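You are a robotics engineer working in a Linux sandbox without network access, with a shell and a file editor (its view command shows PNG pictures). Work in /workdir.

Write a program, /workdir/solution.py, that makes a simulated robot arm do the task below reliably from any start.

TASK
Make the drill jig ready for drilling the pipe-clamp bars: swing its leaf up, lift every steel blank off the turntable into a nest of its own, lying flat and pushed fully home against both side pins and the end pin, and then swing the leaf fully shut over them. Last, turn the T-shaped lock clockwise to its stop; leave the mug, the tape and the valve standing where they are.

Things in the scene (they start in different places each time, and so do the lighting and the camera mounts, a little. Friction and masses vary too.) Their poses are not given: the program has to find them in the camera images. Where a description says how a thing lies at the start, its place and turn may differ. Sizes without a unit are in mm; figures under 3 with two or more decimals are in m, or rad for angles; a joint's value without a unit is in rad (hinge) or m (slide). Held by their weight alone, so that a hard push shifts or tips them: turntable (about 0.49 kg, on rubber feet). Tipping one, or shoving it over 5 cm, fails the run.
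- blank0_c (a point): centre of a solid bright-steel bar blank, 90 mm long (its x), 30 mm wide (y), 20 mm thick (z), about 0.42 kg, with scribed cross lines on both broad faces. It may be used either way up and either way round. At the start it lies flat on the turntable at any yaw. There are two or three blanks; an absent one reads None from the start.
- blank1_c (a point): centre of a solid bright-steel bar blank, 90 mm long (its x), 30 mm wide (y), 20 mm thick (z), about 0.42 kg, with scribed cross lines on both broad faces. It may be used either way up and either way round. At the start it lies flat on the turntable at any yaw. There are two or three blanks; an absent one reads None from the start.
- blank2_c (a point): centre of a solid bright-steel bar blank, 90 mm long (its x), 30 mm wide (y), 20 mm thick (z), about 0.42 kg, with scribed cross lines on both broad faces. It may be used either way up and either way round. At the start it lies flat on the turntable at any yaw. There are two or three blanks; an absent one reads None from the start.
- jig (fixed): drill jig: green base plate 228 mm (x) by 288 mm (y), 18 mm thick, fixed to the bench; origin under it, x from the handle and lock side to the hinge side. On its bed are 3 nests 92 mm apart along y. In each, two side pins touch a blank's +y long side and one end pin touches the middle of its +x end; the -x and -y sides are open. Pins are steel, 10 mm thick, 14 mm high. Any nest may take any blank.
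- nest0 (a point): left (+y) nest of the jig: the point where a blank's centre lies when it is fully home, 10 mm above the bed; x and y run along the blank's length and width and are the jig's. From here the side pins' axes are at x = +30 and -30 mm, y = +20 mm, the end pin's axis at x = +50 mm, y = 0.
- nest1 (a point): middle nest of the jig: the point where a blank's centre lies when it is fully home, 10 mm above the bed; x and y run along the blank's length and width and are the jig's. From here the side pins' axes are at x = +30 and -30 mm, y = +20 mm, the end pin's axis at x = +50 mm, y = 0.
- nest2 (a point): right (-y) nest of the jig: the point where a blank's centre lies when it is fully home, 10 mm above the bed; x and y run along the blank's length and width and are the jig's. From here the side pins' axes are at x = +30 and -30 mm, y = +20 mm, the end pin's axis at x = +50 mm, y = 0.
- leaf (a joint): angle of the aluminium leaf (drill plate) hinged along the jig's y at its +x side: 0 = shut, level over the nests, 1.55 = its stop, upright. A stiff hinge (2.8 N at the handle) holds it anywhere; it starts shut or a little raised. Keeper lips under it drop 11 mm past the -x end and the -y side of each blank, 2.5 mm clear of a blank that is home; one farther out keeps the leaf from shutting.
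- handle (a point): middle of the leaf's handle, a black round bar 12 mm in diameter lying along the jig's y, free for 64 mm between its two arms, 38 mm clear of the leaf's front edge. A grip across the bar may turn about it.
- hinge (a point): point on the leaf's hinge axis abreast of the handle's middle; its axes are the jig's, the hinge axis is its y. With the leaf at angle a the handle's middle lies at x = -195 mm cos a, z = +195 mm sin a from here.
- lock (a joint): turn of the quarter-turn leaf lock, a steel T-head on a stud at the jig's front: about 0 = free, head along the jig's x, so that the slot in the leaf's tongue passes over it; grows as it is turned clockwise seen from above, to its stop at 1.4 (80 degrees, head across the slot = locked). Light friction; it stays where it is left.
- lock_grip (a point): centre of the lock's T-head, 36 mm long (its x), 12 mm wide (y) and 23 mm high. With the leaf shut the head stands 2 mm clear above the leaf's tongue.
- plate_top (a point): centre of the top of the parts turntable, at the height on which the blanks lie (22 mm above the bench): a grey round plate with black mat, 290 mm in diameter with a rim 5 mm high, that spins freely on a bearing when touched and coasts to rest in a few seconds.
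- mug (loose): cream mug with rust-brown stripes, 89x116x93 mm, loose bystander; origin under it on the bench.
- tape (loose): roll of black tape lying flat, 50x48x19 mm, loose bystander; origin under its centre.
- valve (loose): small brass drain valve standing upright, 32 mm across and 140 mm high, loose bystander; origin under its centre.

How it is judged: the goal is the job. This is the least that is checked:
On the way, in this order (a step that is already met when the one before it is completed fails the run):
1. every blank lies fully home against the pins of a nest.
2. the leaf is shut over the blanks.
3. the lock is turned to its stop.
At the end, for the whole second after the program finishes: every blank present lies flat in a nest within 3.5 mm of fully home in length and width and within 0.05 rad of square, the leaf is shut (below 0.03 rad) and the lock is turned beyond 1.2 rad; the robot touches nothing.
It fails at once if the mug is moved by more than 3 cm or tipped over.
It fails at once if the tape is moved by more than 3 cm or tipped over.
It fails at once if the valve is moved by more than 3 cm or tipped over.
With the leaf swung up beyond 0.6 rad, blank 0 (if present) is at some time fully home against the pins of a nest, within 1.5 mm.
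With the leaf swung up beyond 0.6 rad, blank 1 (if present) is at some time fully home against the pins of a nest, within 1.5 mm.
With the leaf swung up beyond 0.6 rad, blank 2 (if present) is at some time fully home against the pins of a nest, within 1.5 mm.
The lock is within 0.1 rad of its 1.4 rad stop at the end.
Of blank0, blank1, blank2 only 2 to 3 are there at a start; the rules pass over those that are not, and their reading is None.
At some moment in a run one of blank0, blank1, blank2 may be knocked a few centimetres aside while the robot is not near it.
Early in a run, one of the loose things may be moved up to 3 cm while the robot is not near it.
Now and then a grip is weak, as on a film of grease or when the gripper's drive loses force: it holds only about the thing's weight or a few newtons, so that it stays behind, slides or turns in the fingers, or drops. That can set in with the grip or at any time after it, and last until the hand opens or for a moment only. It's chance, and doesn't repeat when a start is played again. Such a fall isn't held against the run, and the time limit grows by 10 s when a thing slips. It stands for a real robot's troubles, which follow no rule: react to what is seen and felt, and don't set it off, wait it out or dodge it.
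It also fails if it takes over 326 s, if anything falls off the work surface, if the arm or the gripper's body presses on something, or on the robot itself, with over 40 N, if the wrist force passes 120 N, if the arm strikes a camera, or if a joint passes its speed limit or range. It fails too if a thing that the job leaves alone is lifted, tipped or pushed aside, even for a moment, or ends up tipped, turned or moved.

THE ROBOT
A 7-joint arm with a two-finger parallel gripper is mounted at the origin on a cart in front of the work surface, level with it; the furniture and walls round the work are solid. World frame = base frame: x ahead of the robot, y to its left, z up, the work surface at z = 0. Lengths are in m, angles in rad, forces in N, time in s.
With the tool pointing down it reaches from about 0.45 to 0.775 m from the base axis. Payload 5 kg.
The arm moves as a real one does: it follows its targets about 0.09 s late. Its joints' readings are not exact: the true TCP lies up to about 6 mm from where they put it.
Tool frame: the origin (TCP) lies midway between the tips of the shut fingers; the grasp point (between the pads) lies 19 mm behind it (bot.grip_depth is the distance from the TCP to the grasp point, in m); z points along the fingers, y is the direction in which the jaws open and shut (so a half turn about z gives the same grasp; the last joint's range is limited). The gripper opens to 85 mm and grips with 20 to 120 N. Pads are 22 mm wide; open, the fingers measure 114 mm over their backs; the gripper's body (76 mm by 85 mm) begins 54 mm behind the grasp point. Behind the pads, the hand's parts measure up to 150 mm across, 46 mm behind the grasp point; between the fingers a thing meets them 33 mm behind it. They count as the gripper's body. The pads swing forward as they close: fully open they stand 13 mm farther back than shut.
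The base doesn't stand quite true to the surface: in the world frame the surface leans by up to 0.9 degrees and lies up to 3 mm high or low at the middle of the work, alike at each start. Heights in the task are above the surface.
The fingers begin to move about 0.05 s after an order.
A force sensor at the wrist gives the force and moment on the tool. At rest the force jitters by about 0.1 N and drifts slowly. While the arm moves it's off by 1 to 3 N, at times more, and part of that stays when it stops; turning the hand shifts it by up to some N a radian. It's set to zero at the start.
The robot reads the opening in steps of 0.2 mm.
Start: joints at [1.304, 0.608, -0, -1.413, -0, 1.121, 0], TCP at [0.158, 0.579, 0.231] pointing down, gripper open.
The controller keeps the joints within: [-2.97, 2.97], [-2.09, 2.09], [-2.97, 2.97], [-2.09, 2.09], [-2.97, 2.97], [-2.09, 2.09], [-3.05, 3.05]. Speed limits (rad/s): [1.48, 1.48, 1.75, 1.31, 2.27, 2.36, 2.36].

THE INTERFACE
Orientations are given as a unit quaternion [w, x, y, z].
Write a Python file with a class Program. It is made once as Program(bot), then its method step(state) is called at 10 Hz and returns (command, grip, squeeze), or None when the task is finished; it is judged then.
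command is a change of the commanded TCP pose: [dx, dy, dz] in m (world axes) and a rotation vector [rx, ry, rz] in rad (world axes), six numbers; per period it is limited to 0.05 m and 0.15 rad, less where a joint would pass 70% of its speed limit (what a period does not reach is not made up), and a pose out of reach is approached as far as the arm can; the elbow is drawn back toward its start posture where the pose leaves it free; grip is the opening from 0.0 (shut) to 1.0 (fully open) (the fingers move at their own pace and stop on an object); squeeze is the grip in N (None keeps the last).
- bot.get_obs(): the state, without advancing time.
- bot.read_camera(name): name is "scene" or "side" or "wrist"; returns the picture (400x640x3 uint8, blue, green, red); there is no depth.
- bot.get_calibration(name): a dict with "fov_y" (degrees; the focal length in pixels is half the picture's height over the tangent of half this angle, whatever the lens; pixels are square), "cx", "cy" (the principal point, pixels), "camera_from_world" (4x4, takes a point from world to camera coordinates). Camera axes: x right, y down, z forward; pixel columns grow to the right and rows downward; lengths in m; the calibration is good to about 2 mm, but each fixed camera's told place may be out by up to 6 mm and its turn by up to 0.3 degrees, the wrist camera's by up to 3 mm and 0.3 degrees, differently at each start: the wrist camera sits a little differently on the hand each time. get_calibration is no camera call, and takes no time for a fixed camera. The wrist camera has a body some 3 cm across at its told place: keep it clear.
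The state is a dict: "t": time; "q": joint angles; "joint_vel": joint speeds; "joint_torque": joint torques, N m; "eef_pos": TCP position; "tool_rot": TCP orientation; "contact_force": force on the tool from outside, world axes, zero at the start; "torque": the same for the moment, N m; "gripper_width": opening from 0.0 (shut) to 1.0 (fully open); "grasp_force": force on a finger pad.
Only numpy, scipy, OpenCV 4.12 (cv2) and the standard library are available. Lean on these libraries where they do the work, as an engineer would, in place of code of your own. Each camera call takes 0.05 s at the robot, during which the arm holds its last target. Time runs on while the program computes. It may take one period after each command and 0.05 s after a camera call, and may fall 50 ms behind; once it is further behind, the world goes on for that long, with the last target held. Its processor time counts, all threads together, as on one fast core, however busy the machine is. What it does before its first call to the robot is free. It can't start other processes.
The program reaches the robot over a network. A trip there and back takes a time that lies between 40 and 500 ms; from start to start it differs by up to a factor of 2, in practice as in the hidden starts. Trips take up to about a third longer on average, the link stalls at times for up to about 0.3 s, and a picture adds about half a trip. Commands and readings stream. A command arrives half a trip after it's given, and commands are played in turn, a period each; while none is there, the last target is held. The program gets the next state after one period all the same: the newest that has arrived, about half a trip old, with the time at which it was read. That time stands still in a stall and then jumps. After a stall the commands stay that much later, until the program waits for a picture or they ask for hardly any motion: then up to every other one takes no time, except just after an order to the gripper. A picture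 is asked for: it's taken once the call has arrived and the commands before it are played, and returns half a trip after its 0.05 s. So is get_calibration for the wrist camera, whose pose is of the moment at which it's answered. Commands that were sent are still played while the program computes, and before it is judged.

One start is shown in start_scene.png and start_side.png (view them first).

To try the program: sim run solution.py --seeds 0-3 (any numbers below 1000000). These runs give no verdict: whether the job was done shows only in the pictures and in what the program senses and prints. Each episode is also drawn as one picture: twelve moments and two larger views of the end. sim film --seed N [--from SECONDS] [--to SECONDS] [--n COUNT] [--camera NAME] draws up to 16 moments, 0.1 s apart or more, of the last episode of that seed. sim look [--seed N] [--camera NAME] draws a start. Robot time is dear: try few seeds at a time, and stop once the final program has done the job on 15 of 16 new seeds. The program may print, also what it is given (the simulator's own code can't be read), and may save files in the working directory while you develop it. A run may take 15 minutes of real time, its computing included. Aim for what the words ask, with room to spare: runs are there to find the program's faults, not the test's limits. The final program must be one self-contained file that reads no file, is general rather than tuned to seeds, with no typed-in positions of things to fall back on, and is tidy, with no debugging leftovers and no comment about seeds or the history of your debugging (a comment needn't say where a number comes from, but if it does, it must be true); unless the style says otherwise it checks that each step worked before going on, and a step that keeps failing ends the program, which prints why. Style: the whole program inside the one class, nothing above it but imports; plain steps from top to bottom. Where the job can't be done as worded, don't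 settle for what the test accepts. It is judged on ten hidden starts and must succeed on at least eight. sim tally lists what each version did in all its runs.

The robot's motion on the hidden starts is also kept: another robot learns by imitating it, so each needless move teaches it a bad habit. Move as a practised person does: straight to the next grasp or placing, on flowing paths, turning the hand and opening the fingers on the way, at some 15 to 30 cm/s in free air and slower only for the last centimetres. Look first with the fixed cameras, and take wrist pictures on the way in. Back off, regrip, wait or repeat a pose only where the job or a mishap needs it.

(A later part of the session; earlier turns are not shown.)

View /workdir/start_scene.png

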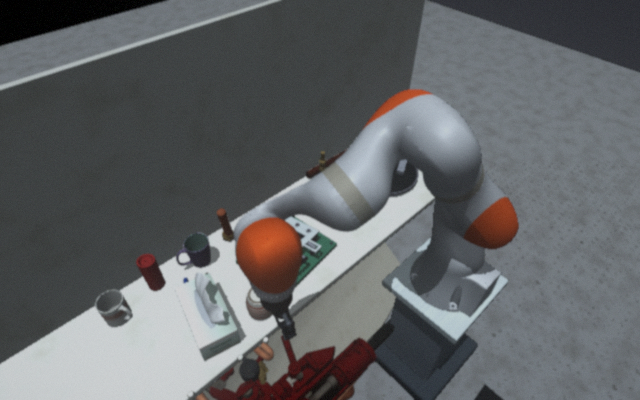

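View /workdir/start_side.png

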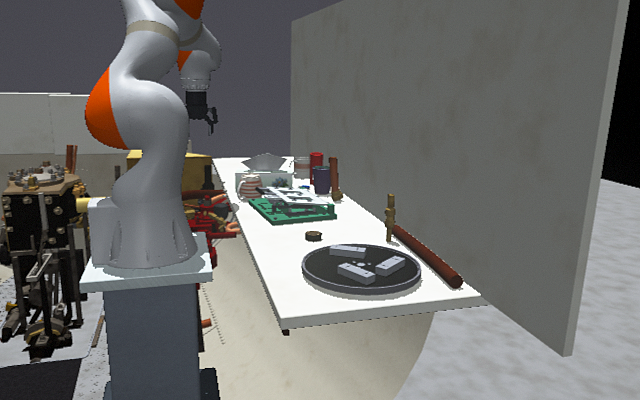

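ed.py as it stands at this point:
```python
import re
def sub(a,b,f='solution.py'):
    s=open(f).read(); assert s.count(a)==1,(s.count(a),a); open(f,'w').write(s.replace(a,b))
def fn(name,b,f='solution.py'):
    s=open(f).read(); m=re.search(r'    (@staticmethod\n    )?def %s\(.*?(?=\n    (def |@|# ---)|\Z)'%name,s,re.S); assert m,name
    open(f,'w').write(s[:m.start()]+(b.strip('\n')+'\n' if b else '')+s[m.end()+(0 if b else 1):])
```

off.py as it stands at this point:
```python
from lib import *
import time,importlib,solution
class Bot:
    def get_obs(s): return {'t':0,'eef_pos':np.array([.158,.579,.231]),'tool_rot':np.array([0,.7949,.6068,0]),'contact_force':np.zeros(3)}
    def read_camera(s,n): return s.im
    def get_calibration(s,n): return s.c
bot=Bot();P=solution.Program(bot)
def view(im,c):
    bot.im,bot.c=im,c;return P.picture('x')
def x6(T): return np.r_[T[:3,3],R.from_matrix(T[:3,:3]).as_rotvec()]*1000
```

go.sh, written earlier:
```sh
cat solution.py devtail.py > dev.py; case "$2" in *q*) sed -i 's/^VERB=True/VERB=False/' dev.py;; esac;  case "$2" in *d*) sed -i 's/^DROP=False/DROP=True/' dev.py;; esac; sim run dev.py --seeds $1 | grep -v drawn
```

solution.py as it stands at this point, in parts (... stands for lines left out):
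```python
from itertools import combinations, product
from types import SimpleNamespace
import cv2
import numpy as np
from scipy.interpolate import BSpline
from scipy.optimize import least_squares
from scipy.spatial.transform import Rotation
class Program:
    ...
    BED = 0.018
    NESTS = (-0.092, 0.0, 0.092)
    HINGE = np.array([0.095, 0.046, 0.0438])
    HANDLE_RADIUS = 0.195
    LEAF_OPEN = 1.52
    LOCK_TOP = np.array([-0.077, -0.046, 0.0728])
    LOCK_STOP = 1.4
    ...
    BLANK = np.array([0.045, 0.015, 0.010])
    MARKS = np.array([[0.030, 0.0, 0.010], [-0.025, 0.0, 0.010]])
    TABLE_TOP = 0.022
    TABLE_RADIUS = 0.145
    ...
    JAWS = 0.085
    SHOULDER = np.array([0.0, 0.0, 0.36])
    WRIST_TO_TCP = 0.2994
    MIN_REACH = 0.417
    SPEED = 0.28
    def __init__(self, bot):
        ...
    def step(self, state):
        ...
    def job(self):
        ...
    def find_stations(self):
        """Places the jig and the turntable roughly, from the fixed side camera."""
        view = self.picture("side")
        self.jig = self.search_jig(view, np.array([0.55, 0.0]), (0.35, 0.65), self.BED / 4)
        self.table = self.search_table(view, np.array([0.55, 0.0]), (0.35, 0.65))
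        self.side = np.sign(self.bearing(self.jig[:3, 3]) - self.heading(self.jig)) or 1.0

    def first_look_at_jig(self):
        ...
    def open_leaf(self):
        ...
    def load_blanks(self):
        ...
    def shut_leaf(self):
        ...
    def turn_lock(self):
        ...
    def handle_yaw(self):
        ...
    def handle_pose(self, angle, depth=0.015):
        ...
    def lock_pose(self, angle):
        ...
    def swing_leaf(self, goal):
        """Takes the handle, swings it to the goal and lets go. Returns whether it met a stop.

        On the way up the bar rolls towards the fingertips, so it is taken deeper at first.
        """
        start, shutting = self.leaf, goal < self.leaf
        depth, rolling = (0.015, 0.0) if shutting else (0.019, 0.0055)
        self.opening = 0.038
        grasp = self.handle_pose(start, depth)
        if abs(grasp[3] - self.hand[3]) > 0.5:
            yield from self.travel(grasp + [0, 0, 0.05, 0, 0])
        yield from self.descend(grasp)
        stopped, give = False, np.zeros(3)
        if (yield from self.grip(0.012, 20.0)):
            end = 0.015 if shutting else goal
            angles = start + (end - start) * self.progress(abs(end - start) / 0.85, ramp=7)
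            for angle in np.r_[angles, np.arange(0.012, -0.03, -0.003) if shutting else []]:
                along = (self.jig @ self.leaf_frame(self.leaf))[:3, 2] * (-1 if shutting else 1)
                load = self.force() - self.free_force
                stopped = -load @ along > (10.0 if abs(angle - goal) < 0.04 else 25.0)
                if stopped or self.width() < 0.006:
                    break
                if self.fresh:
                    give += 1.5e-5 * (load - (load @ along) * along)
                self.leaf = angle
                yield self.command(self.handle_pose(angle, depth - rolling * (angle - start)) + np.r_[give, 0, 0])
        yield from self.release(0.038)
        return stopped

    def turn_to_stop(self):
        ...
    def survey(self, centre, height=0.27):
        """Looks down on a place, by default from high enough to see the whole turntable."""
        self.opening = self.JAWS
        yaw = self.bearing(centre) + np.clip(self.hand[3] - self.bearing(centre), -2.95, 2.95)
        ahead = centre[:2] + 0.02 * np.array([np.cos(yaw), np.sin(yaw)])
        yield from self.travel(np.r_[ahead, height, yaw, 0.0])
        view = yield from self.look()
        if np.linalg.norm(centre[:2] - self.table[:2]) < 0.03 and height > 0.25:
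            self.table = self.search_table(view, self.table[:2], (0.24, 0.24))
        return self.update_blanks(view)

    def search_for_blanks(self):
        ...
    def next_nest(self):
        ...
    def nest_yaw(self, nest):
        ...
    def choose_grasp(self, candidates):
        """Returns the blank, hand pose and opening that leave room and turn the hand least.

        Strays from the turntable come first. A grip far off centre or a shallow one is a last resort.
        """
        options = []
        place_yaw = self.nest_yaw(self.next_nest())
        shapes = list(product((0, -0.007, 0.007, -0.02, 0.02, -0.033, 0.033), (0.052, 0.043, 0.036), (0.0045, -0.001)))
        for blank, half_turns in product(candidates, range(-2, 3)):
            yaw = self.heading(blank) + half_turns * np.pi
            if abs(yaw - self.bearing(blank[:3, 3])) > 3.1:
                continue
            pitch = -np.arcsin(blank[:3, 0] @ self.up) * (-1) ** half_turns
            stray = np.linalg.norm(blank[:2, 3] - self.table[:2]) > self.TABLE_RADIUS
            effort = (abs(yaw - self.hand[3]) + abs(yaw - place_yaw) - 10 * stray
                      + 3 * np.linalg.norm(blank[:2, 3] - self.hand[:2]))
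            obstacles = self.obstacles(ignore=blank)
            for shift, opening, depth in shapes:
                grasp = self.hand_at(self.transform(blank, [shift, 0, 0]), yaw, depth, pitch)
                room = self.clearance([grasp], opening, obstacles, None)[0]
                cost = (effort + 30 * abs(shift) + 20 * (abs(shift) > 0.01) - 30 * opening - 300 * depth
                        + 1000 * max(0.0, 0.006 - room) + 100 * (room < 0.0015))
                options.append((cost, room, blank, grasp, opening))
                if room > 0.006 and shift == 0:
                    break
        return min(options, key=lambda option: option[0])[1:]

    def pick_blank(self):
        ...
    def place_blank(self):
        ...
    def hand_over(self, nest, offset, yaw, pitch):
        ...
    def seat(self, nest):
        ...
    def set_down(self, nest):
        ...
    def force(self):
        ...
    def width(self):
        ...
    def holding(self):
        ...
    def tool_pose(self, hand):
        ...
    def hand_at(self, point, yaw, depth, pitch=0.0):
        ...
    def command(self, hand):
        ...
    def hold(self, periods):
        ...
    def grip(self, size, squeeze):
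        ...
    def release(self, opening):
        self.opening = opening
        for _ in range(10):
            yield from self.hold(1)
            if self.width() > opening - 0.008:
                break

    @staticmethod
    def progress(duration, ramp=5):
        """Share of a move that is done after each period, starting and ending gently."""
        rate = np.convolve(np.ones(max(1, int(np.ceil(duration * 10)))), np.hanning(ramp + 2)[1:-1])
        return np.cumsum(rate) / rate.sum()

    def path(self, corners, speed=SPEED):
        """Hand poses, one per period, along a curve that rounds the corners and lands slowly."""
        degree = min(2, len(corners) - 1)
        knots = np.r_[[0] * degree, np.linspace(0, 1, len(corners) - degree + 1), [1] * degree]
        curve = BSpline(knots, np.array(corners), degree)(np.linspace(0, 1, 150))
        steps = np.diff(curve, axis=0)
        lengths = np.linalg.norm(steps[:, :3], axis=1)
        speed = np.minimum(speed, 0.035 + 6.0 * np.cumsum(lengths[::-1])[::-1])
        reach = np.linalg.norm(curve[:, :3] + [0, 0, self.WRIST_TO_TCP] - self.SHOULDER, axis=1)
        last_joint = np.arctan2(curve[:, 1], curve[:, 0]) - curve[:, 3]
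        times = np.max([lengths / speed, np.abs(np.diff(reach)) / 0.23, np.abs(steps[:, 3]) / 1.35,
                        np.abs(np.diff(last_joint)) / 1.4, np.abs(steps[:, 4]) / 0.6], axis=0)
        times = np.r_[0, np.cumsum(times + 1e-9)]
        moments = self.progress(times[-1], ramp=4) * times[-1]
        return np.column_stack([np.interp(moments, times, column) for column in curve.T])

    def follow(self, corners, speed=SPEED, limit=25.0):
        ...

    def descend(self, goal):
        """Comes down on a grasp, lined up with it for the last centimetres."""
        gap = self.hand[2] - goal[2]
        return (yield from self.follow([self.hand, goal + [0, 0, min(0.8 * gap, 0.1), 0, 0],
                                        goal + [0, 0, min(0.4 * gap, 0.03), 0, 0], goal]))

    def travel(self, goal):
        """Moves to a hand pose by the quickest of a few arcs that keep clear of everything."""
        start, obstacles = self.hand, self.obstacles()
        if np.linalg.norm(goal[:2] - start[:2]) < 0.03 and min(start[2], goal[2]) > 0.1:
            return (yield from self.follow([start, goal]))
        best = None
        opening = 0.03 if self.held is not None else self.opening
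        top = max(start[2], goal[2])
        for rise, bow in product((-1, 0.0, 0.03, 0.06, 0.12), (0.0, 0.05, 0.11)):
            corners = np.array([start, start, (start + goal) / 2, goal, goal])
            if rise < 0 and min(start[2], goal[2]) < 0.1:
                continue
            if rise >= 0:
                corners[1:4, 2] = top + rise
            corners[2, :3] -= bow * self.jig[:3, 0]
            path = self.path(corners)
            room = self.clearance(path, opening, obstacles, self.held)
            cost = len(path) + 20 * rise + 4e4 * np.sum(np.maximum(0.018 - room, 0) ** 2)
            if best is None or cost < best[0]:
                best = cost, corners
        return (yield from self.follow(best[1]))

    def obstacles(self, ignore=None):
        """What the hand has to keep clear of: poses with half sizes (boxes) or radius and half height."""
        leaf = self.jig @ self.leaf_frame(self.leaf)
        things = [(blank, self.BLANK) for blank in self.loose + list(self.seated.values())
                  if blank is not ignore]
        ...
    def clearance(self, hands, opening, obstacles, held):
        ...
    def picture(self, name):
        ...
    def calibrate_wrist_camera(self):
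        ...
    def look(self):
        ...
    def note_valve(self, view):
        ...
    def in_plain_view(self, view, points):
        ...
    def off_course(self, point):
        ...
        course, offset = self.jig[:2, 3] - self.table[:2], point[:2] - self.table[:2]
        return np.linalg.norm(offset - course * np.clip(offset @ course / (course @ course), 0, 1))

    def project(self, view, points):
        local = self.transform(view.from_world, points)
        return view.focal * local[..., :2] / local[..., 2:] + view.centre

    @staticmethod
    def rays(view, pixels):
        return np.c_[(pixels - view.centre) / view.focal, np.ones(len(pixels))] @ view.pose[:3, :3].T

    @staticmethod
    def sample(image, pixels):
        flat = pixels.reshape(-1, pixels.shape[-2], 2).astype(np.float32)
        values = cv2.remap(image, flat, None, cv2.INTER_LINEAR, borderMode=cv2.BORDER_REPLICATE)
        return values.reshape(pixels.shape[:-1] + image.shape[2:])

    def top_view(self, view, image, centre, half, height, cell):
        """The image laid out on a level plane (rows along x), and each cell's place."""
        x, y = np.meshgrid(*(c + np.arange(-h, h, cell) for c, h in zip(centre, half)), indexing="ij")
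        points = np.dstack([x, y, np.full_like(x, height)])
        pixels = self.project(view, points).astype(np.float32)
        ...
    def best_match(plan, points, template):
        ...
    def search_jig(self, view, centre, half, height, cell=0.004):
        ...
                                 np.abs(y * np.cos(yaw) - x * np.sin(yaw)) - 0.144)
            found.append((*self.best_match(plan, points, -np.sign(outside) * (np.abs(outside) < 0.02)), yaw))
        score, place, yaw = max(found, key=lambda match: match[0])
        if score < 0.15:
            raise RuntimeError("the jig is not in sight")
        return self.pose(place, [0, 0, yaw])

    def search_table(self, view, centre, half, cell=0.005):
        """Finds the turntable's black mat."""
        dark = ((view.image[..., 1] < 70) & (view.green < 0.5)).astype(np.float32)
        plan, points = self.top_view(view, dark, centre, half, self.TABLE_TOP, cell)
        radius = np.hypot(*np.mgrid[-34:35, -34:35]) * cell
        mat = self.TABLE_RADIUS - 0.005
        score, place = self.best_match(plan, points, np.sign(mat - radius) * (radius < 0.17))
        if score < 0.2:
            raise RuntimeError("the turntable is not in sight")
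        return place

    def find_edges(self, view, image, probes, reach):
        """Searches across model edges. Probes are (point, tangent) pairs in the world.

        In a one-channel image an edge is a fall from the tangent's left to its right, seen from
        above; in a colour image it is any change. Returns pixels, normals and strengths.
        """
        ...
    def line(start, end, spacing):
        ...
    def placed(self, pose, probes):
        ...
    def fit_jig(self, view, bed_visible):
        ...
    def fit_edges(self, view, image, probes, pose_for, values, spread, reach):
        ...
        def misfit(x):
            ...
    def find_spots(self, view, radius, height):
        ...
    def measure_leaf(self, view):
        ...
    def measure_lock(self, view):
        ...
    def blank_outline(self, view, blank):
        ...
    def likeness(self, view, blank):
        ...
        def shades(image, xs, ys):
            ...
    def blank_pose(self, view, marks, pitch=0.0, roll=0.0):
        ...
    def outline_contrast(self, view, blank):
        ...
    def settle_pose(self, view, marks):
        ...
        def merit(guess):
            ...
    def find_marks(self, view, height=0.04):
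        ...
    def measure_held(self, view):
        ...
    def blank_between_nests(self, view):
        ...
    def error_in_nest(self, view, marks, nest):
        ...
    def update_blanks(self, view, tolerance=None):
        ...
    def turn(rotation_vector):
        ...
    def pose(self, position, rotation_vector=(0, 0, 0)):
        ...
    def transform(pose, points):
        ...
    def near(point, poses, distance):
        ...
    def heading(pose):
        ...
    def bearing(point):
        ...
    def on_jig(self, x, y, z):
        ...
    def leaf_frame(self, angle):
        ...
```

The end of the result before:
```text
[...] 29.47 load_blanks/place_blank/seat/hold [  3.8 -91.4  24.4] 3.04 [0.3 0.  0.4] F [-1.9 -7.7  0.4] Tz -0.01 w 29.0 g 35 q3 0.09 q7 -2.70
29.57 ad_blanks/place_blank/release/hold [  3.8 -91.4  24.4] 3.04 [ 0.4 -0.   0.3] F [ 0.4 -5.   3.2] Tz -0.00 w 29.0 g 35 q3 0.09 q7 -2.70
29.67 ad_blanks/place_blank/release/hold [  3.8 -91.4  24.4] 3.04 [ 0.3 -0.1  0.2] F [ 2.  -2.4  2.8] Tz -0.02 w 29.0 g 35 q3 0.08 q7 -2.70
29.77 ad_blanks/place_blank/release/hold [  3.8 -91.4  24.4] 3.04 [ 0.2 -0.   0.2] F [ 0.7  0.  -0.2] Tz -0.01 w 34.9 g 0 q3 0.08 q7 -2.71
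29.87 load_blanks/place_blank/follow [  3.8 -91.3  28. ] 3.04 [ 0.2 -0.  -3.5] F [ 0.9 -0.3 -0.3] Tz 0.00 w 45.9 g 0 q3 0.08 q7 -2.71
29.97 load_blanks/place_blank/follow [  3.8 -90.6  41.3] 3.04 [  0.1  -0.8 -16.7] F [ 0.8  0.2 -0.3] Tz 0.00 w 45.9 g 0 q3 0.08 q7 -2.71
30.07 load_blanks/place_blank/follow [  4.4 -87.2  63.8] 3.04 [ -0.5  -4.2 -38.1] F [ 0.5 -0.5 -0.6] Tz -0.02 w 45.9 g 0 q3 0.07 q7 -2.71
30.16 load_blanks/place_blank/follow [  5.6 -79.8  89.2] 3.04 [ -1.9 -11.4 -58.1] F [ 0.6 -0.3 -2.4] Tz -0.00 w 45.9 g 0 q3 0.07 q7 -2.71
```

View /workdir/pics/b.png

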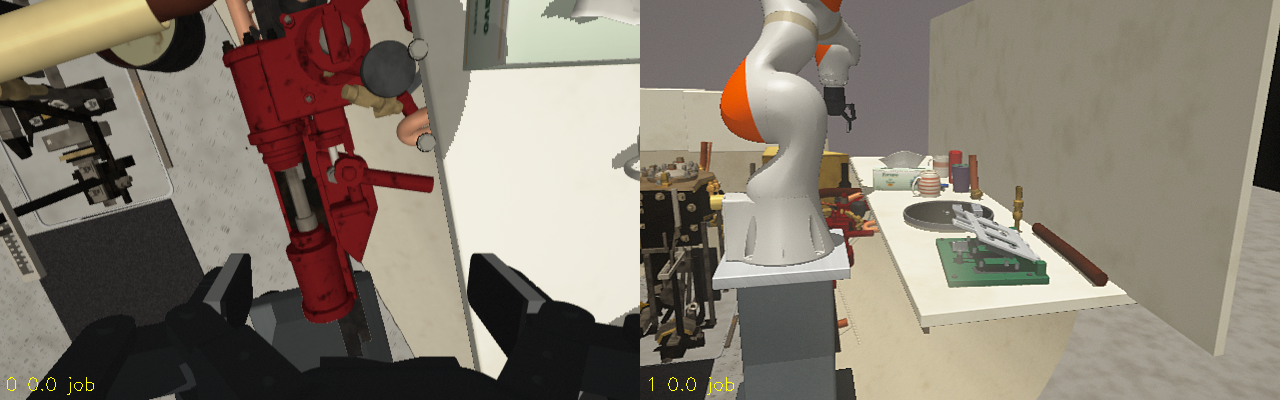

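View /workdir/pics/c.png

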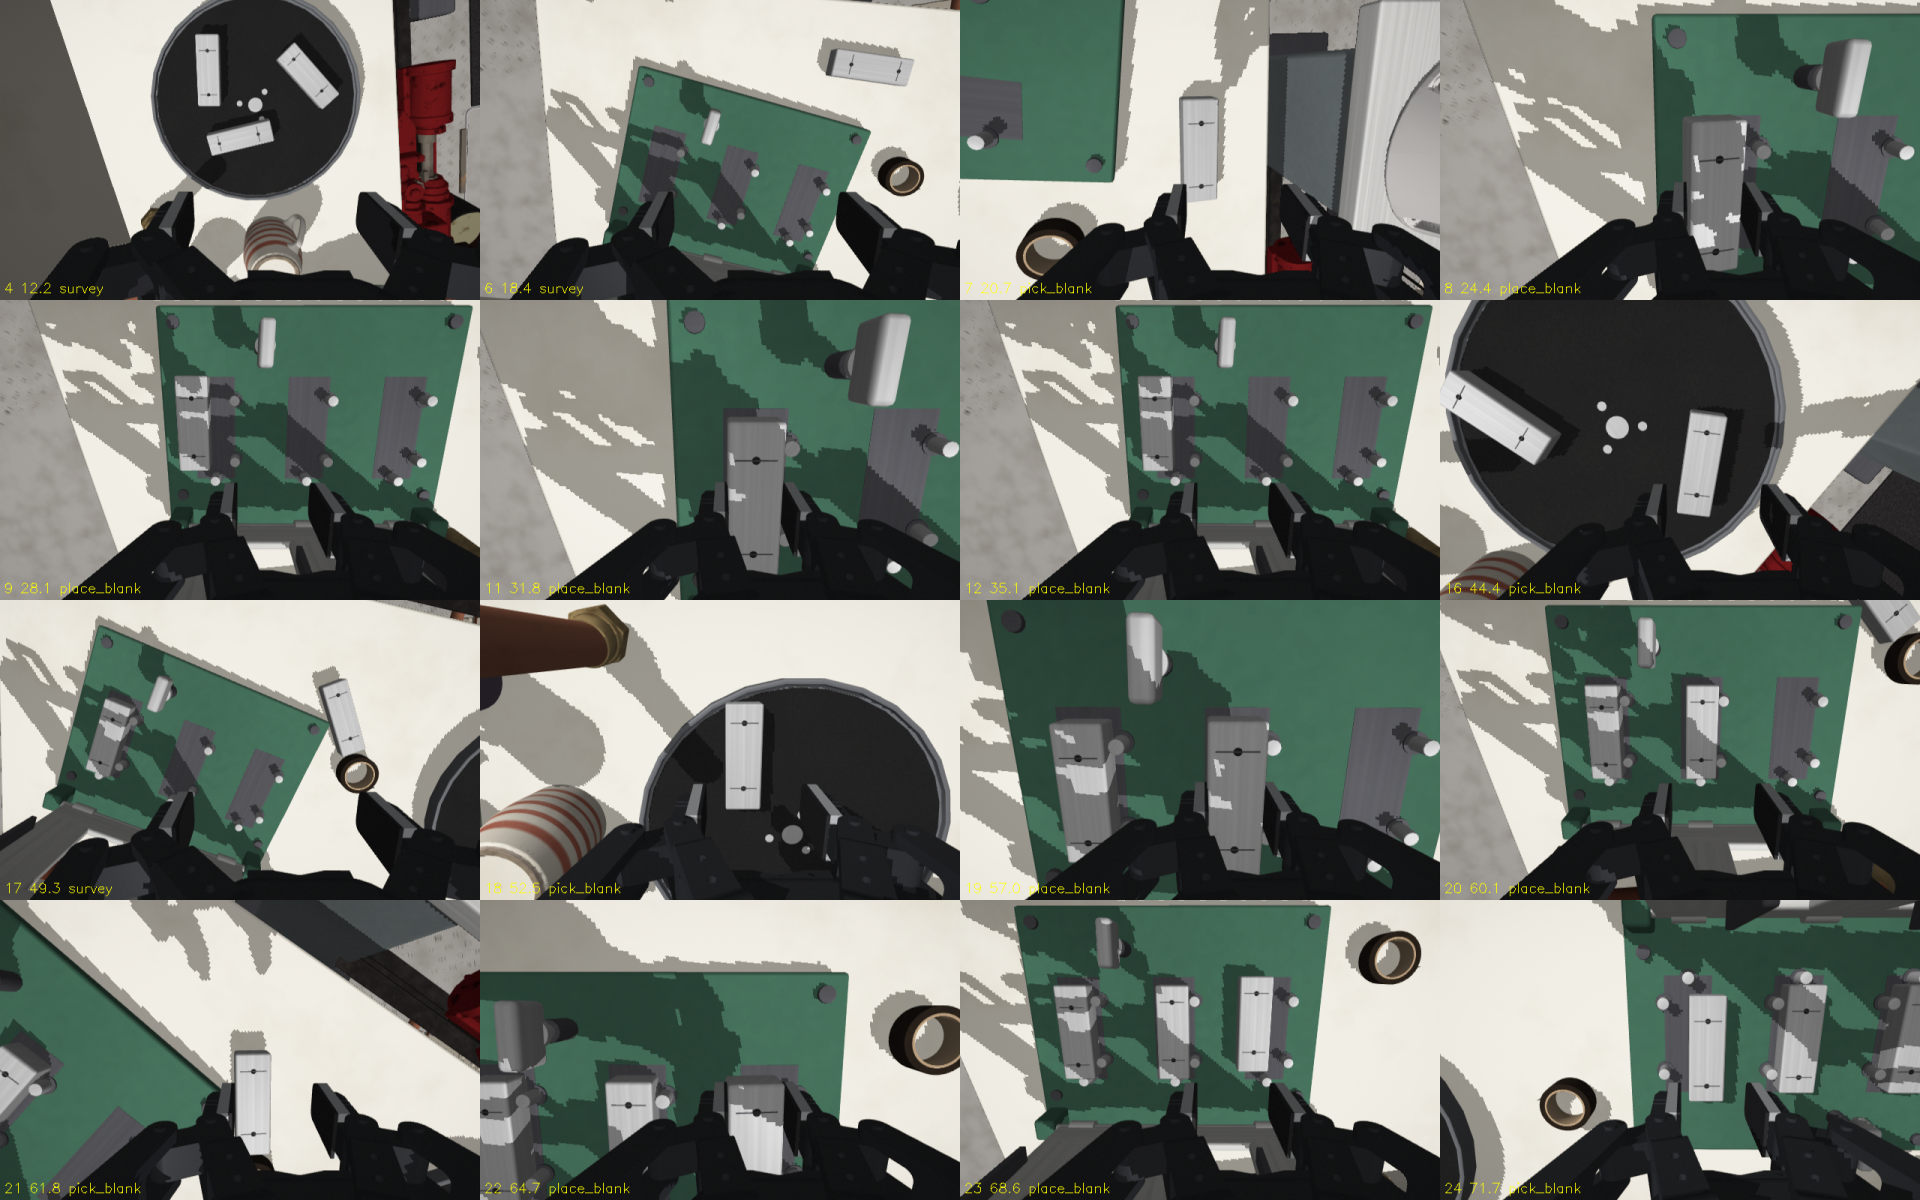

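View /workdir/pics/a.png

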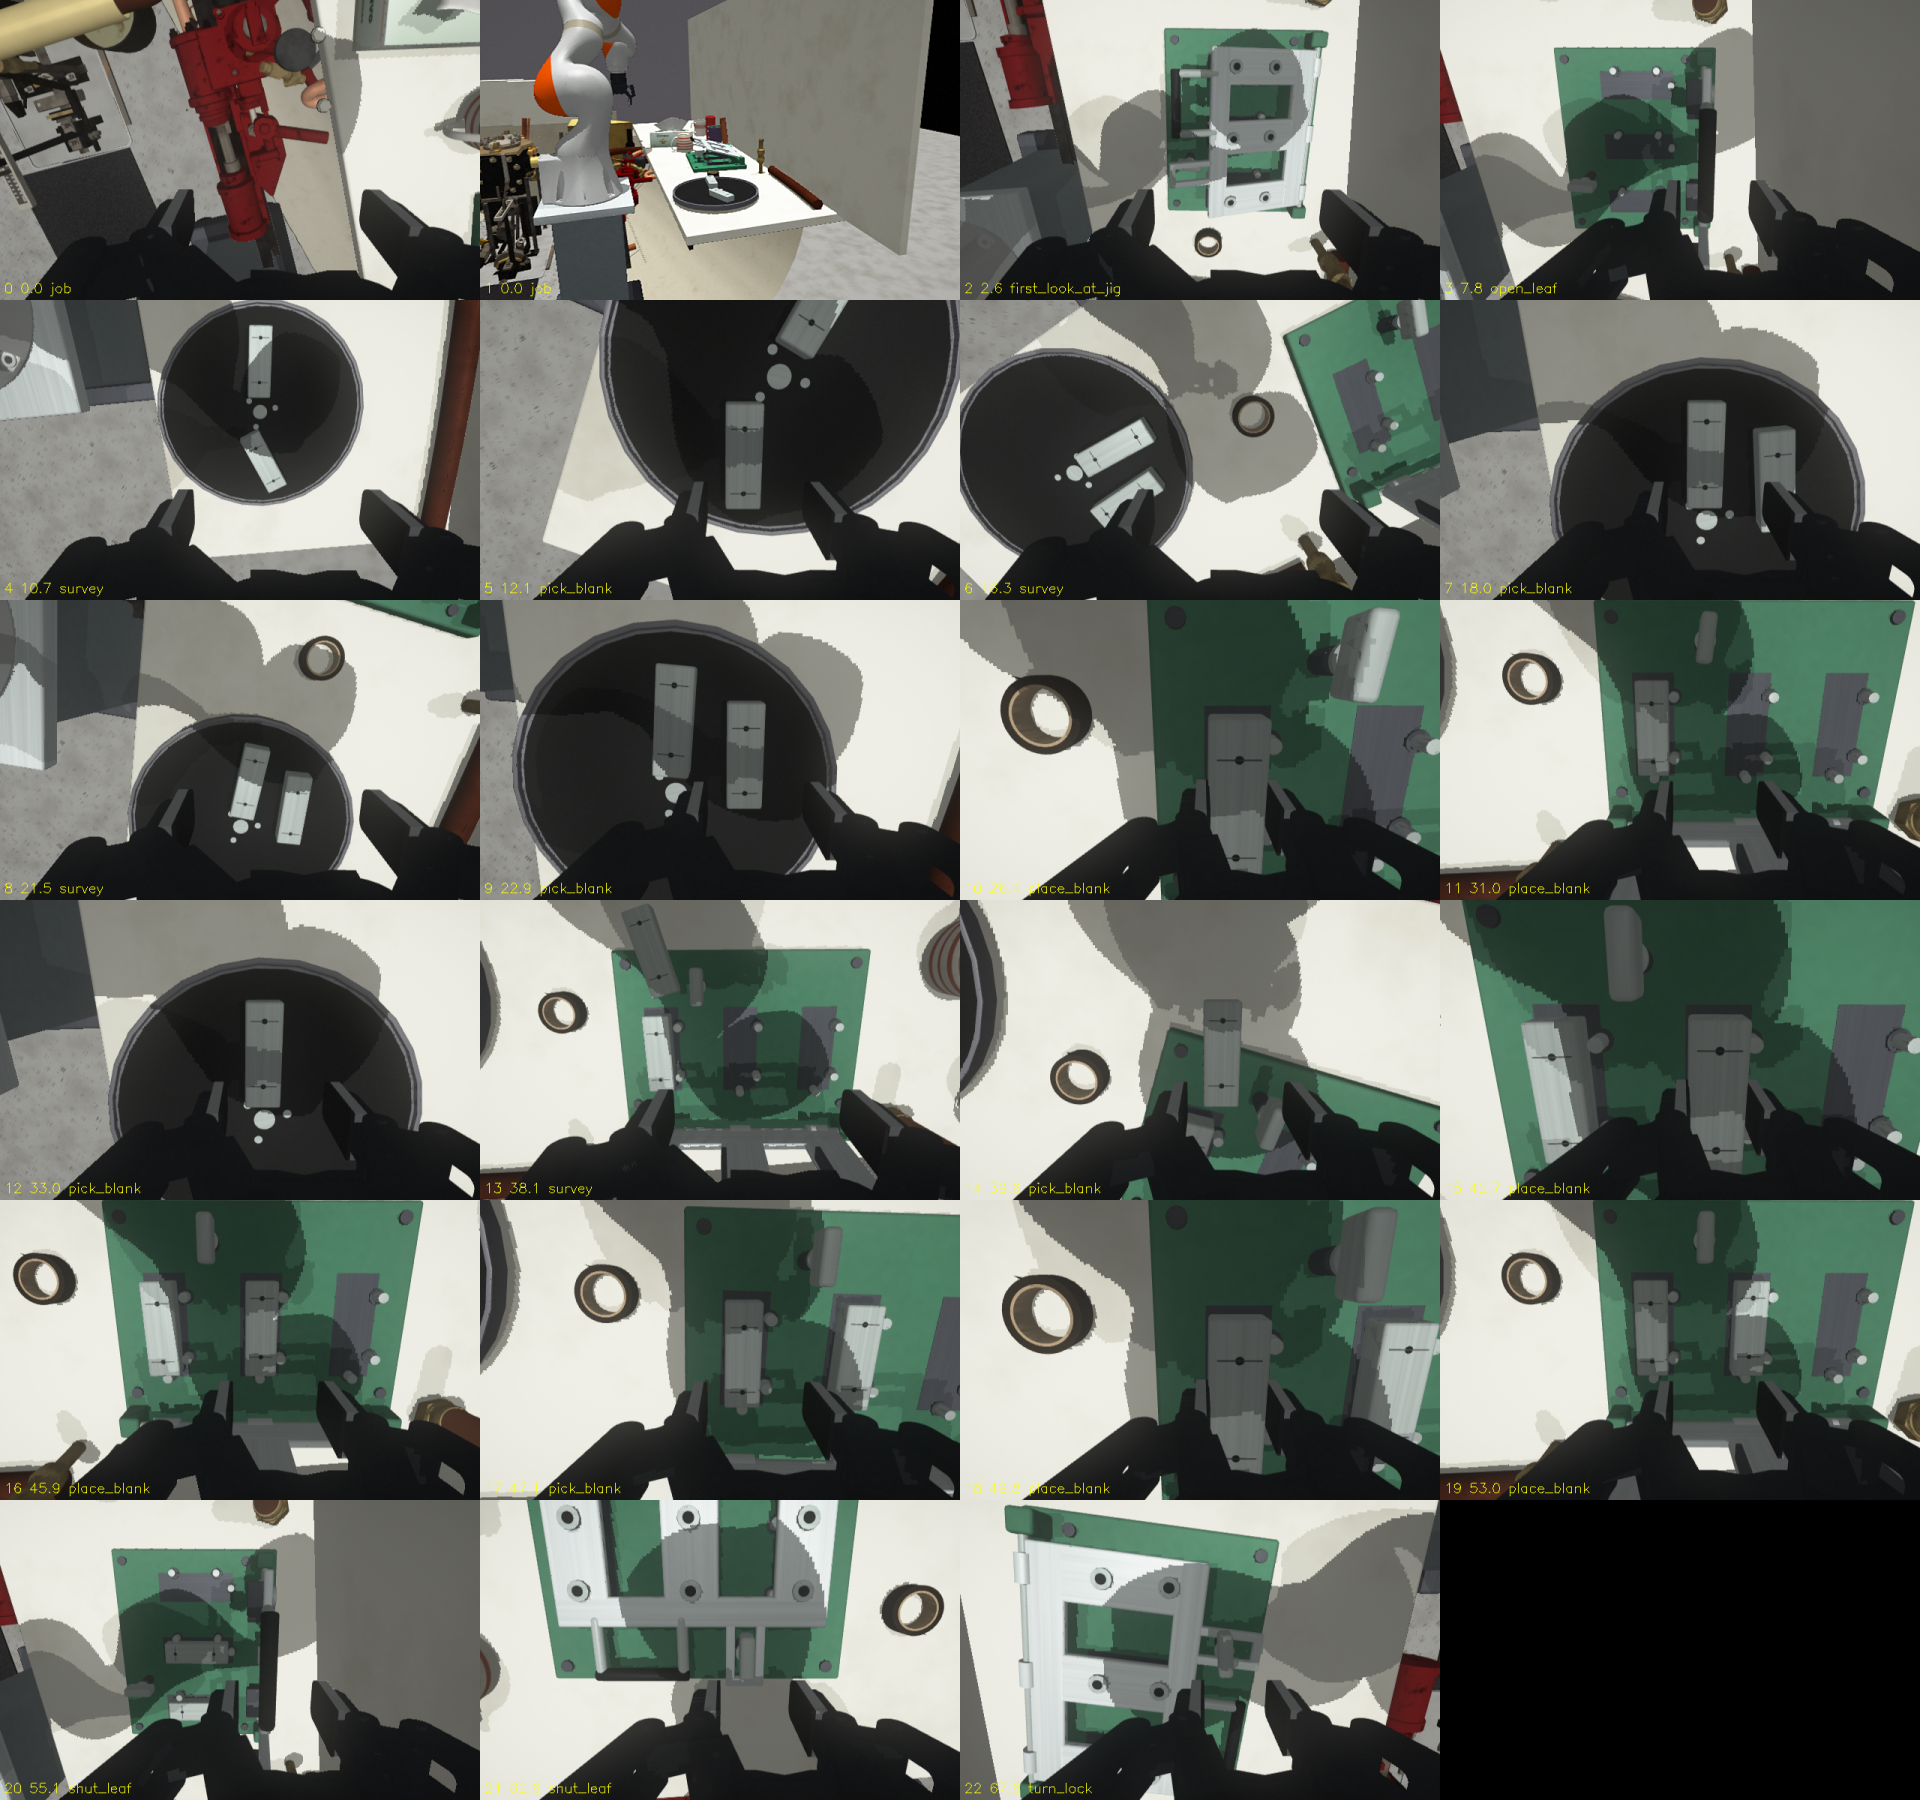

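```bash
cd /workdir; cat > e7.py <<'E'
from ed import *
fn('search_table','''
    def search_table(self, view, centre, half, cell=0.005):
        """Finds the turntable as a dark disc on the light bench."""
        dark = np.clip((160 - view.image[..., 1]) / 70, 0, 1) * (1 - view.green ** 2)
        plan, points = self.top_view(view, dark, centre, half, self.TABLE_TOP, cell)
        radius = np.hypot(*np.mgrid[-35:36, -35:36]) * cell
        disc, ring = radius < self.TABLE_RADIUS, (radius >= self.TABLE_RADIUS) & (radius < 0.175)
        score, place = self.best_match(plan, points, disc - ring * disc.sum() / ring.sum())
        if score < 0.2:
            raise RuntimeError("the turntable is not in sight")
        return place
''')
fn('travel','''
    def travel(self, goal):
        """Moves to a hand pose by the shortest of a few arcs that keep clear of everything."""
        start, obstacles = self.hand, self.obstacles()
        opening = self.opening if self.held is None else 2 * self.BLANK[1]
        top, options = max(start[2], goal[2]), []
        for rise, bow in product((None, 0.0, 0.025, 0.05, 0.1, 0.2), (0.0, 0.04, 0.09)):
            if rise is None and min(start[2], goal[2]) < 0.085:
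                continue
            corners = np.array([start, start, (start + goal) / 2, goal, goal])
            if rise is not None:
                corners[1:4, 2] = top + rise
            corners[2, :3] -= bow * self.jig[:3, 0]
            curve = self.curve(corners, 30)
            gone = np.r_[0, np.cumsum(np.linalg.norm(np.diff(curve[:, :3], axis=0), axis=1))]
            room = self.clearance(curve, opening, obstacles, self.held)
            wanted = np.minimum(0.015, np.minimum(room[0] + 0.2 * gone, room[-1] + 0.2 * (gone[-1] - gone)))
            options.append((gone[-1] + 0.5 * bow + 30 * np.max(wanted - room), corners))
            if len(options) == 1 and np.all(room >= wanted):
                break
        return (yield from self.follow(min(options, key=lambda option: option[0])[1]))
''')
sub('''        degree = min(2, len(corners) - 1)
        knots = np.r_[[0] * degree, np.linspace(0, 1, len(corners) - degree + 1), [1] * degree]
        curve = BSpline(knots, np.array(corners), degree)(np.linspace(0, 1, 150))
''','''        curve = self.curve(corners, 150)
''')
sub('''    def path(self, corners, speed=SPEED):
        """Hand poses, one per period, along a curve that rounds the corners and lands slowly."""
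''','''    @staticmethod
    def curve(corners, count):
        """Points on a curve that joins the first corner to the last and rounds those between."""
        degree = min(2, len(corners) - 1)
        knots = np.r_[[0] * degree, np.linspace(0, 1, len(corners) - degree + 1), [1] * degree]
        return BSpline(knots, np.array(corners), degree)(np.linspace(0, 1, count))

    def path(self, corners, speed):
        """Hand poses along a curve, one per period, within the joints' speeds and landing slowly."""
''')
sub('''            if abs(yaw - self.bearing(blank[:3, 3])) > 3.1:
                continue
            pitch = -np.arcsin(blank[:3, 0] @ self.up) * (-1) ** half_turns
            stray = np.linalg.norm(blank[:2, 3] - self.table[:2]) > self.TABLE_RADIUS
''','''            stray = np.linalg.norm(blank[:2, 3] - self.table[:2]) > self.TABLE_RADIUS
            if abs(yaw - self.bearing(blank[:3, 3])) > (np.pi + 0.04 if stray else 3.0):
                continue
            pitch = -np.arcsin(blank[:3, 0] @ self.up) * (-1) ** half_turns
''')
sub("(0.015, 0.0) if shutting","(0.013, 0.0) if shutting")
sub("np.arange(0.012, -0.03, -0.003)","np.arange(0.01, -0.042, -0.005)")
sub('''        return self.update_blanks(view)

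''','''        if self.near(centre, [self.jig], 0.05) and height > 0.25:
            self.fit_jig(view, bed_visible=True)
            self.update_blanks(view, tolerance=0.0015)
        else:
            self.update_blanks(view)

''')
E
python3 e7.py; cat > t7.py <<'E'
from off import *
bm=solution.Program.best_match
def b2(plan,points,t):
    r=bm(plan,points,t);S.append(r[0]);return r
P.best_match=b2
for f in sorted(glob.glob('d/r*.pkl')):
    PP,L=pickle.load(open(f,'rb'));p=[p for p in PP if p['name']=='side'][0];bot.im,bot.c=p['im'],p['c'];S=[];P.find_stations()
    print(f,'jig %.2f table %.2f'%(max(S[:-1]),S[-1]),np.round(x6(P.jig)[[0,1,5]]),np.round(P.table[:2],3),end=' ')
    s=[p for p in PP if p['by']=='survey']
    if s:
        t=P.search_table(view(s[0]['im'],s[0]['c']),P.table[:2],(.24,.24));print('err',np.round((x6(P.jig)-x6(s[0]['jig']))[[0,1,5]]),np.round((P.table-t)[:2]*1000),'%.2f'%S[-1],end='')
    print()
E
python3 t7.py; sh go.sh 14-17 dq
```

```text
d/r10722.pkl jig 0.47 table 0.47 [472. 214. 180.] [ 0.48 -0.2 ] err [  7. -19.   8.] [-10. -55.] 0.74
d/r34500.pkl jig 0.50 table 0.49 [ 476. -266. -210.] [0.515 0.155] err [ -5. -23. -11.] [-0. 15.] 0.71
d/r37056.pkl jig 0.43 table 0.43 [ 492. -190. -180.] [0.445 0.215] err [ 2. -6. 17.] [-25. -60.] 0.62
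d/r50944.pkl jig 0.51 table 0.51 [ 416.  294. -120.] [ 0.445 -0.21 ] err [-9. -7. 18.] [-25. -50.] 0.74
d/r73856.pkl jig 0.53 table 0.52 [536. 242. -90.] [ 0.42  -0.165] err [-1. -4. 14.] [ 5. 15.] 0.72
d/r90096.pkl jig 0.42 table 0.55 [504. 250. -90.] [ 0.445 -0.23 ] err [-4. -4. 25.] [-15. -50.] 0.78
d/r90097.pkl jig 0.39 table 0.59 [468. 274.  60.] [ 0.47 -0.19] err [  3.   1. -43.] [-25. -40.] 0.80
d/r90102.pkl jig 0.51 table 0.32 [ 508. -166. -150.] [0.555 0.235] err [ 3. -5. 22.] [15. 45.] 0.66
d/r90103.pkl jig 0.43 table 0.56 [ 500. -250.  120.] [0.46  0.135] err [  2. -23.  13.] [-15. -60.] 0.54
d/r90104.pkl jig 0.45 table 0.48 [ 488. -238. -150.] [0.47  0.195] err [ -3. -21.  22.] [ 5. 20.] 0.75
d/r90111.pkl jig 0.52 table 0.54 [448. 274. -90.] [ 0.465 -0.145] err [-1. 10.  6.] [-15. -45.] 0.80
d/r90112.pkl jig 0.48 table 0.51 [ 484. -250.  -60.] [0.445 0.26 ] err [ 2. -7. -4.] [ -0. -30.] 0.74
d/r90118.pkl jig 0.47 table 0.58 [556. 174.  30.] [ 0.44 -0.29] err [  1. -22.   5.] [-10. -55.] 0.64
d/r91256.pkl jig 0.45 table 0.55 [ 480. -198. -150.] [0.49  0.235] 
seed 14: ran (59.62 s, 0.72 s of it while the program computed)
  peaks (forces smoothed over 0.04 s; joint_speed as a share of its limit): {'wrist_N': 64.34, 'joint_speed': 0.54}
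  printed:
       14.6 FORCED DROP [ 0.47320277 -0.05127185  0.0715312 ]
    The blank slipped out of the fingers; looking for it.
    Missed the blank; looking again.
       31.0 FORCED DROP [0.46427381 0.08234769 0.14716885]
    The blank slipped out of the fingers; looking for it.
    Done: 2 blanks home, leaf shut and locked.
    log 80064
seed 15: ran (32.71 s, 0.56 s of it while the program computed)
  peaks (forces smoothed over 0.04 s; joint_speed as a share of its limit): {'wrist_N': 20.81, 'joint_speed': 0.51}
  printed:
       15.6 FORCED DROP [ 0.49948807 -0.04676879  0.06823904]
    The blank slipped out of the fingers; looking for it.
    Stopped: there is no room for the fingers beside any blank
    log 30368
seed 16: ran (56.85 s, 0.54 s of it while the program computed)
  peaks (forces smoothed over 0.04 s; joint_speed as a share of its limit): {'wrist_N': 21.13, 'joint_speed': 0.43}
  printed:
       14.9 FORCED DROP [ 0.43580039 -0.07086347  0.07131655]
    The blank slipped out of the fingers; looking for it.
       30.7 FORCED DROP [ 0.39320629 -0.01775042  0.14702296]
    The blank slipped out of the fingers; looking for it.
       48.1 FORCED DROP [0.44947227 0.22228351 0.09729789]
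    The blank slipped out of the fingers; looking for it.
    Stopped: a blank is nowhere to be seen lying on a broad face
    log 02232
seed 17: ran (44.95 s, 0.39 s of it while the program computed)
  peaks (forces smoothed over 0.04 s; joint_speed as a share of its limit): {'wrist_N': 23.52, 'joint_speed': 0.54}
  printed:
       16.1 FORCED DROP [ 0.44078648 -0.01912205  0.06826666]
    The blank slipped out of the fingers; looking for it.
       36.3 FORCED DROP [ 0.46168894 -0.10765246  0.06711666]
    The blank slipped out of the fingers; looking for it.
    Stopped: a blank is nowhere to be seen lying on a broad face
    log 08920
4 run
```

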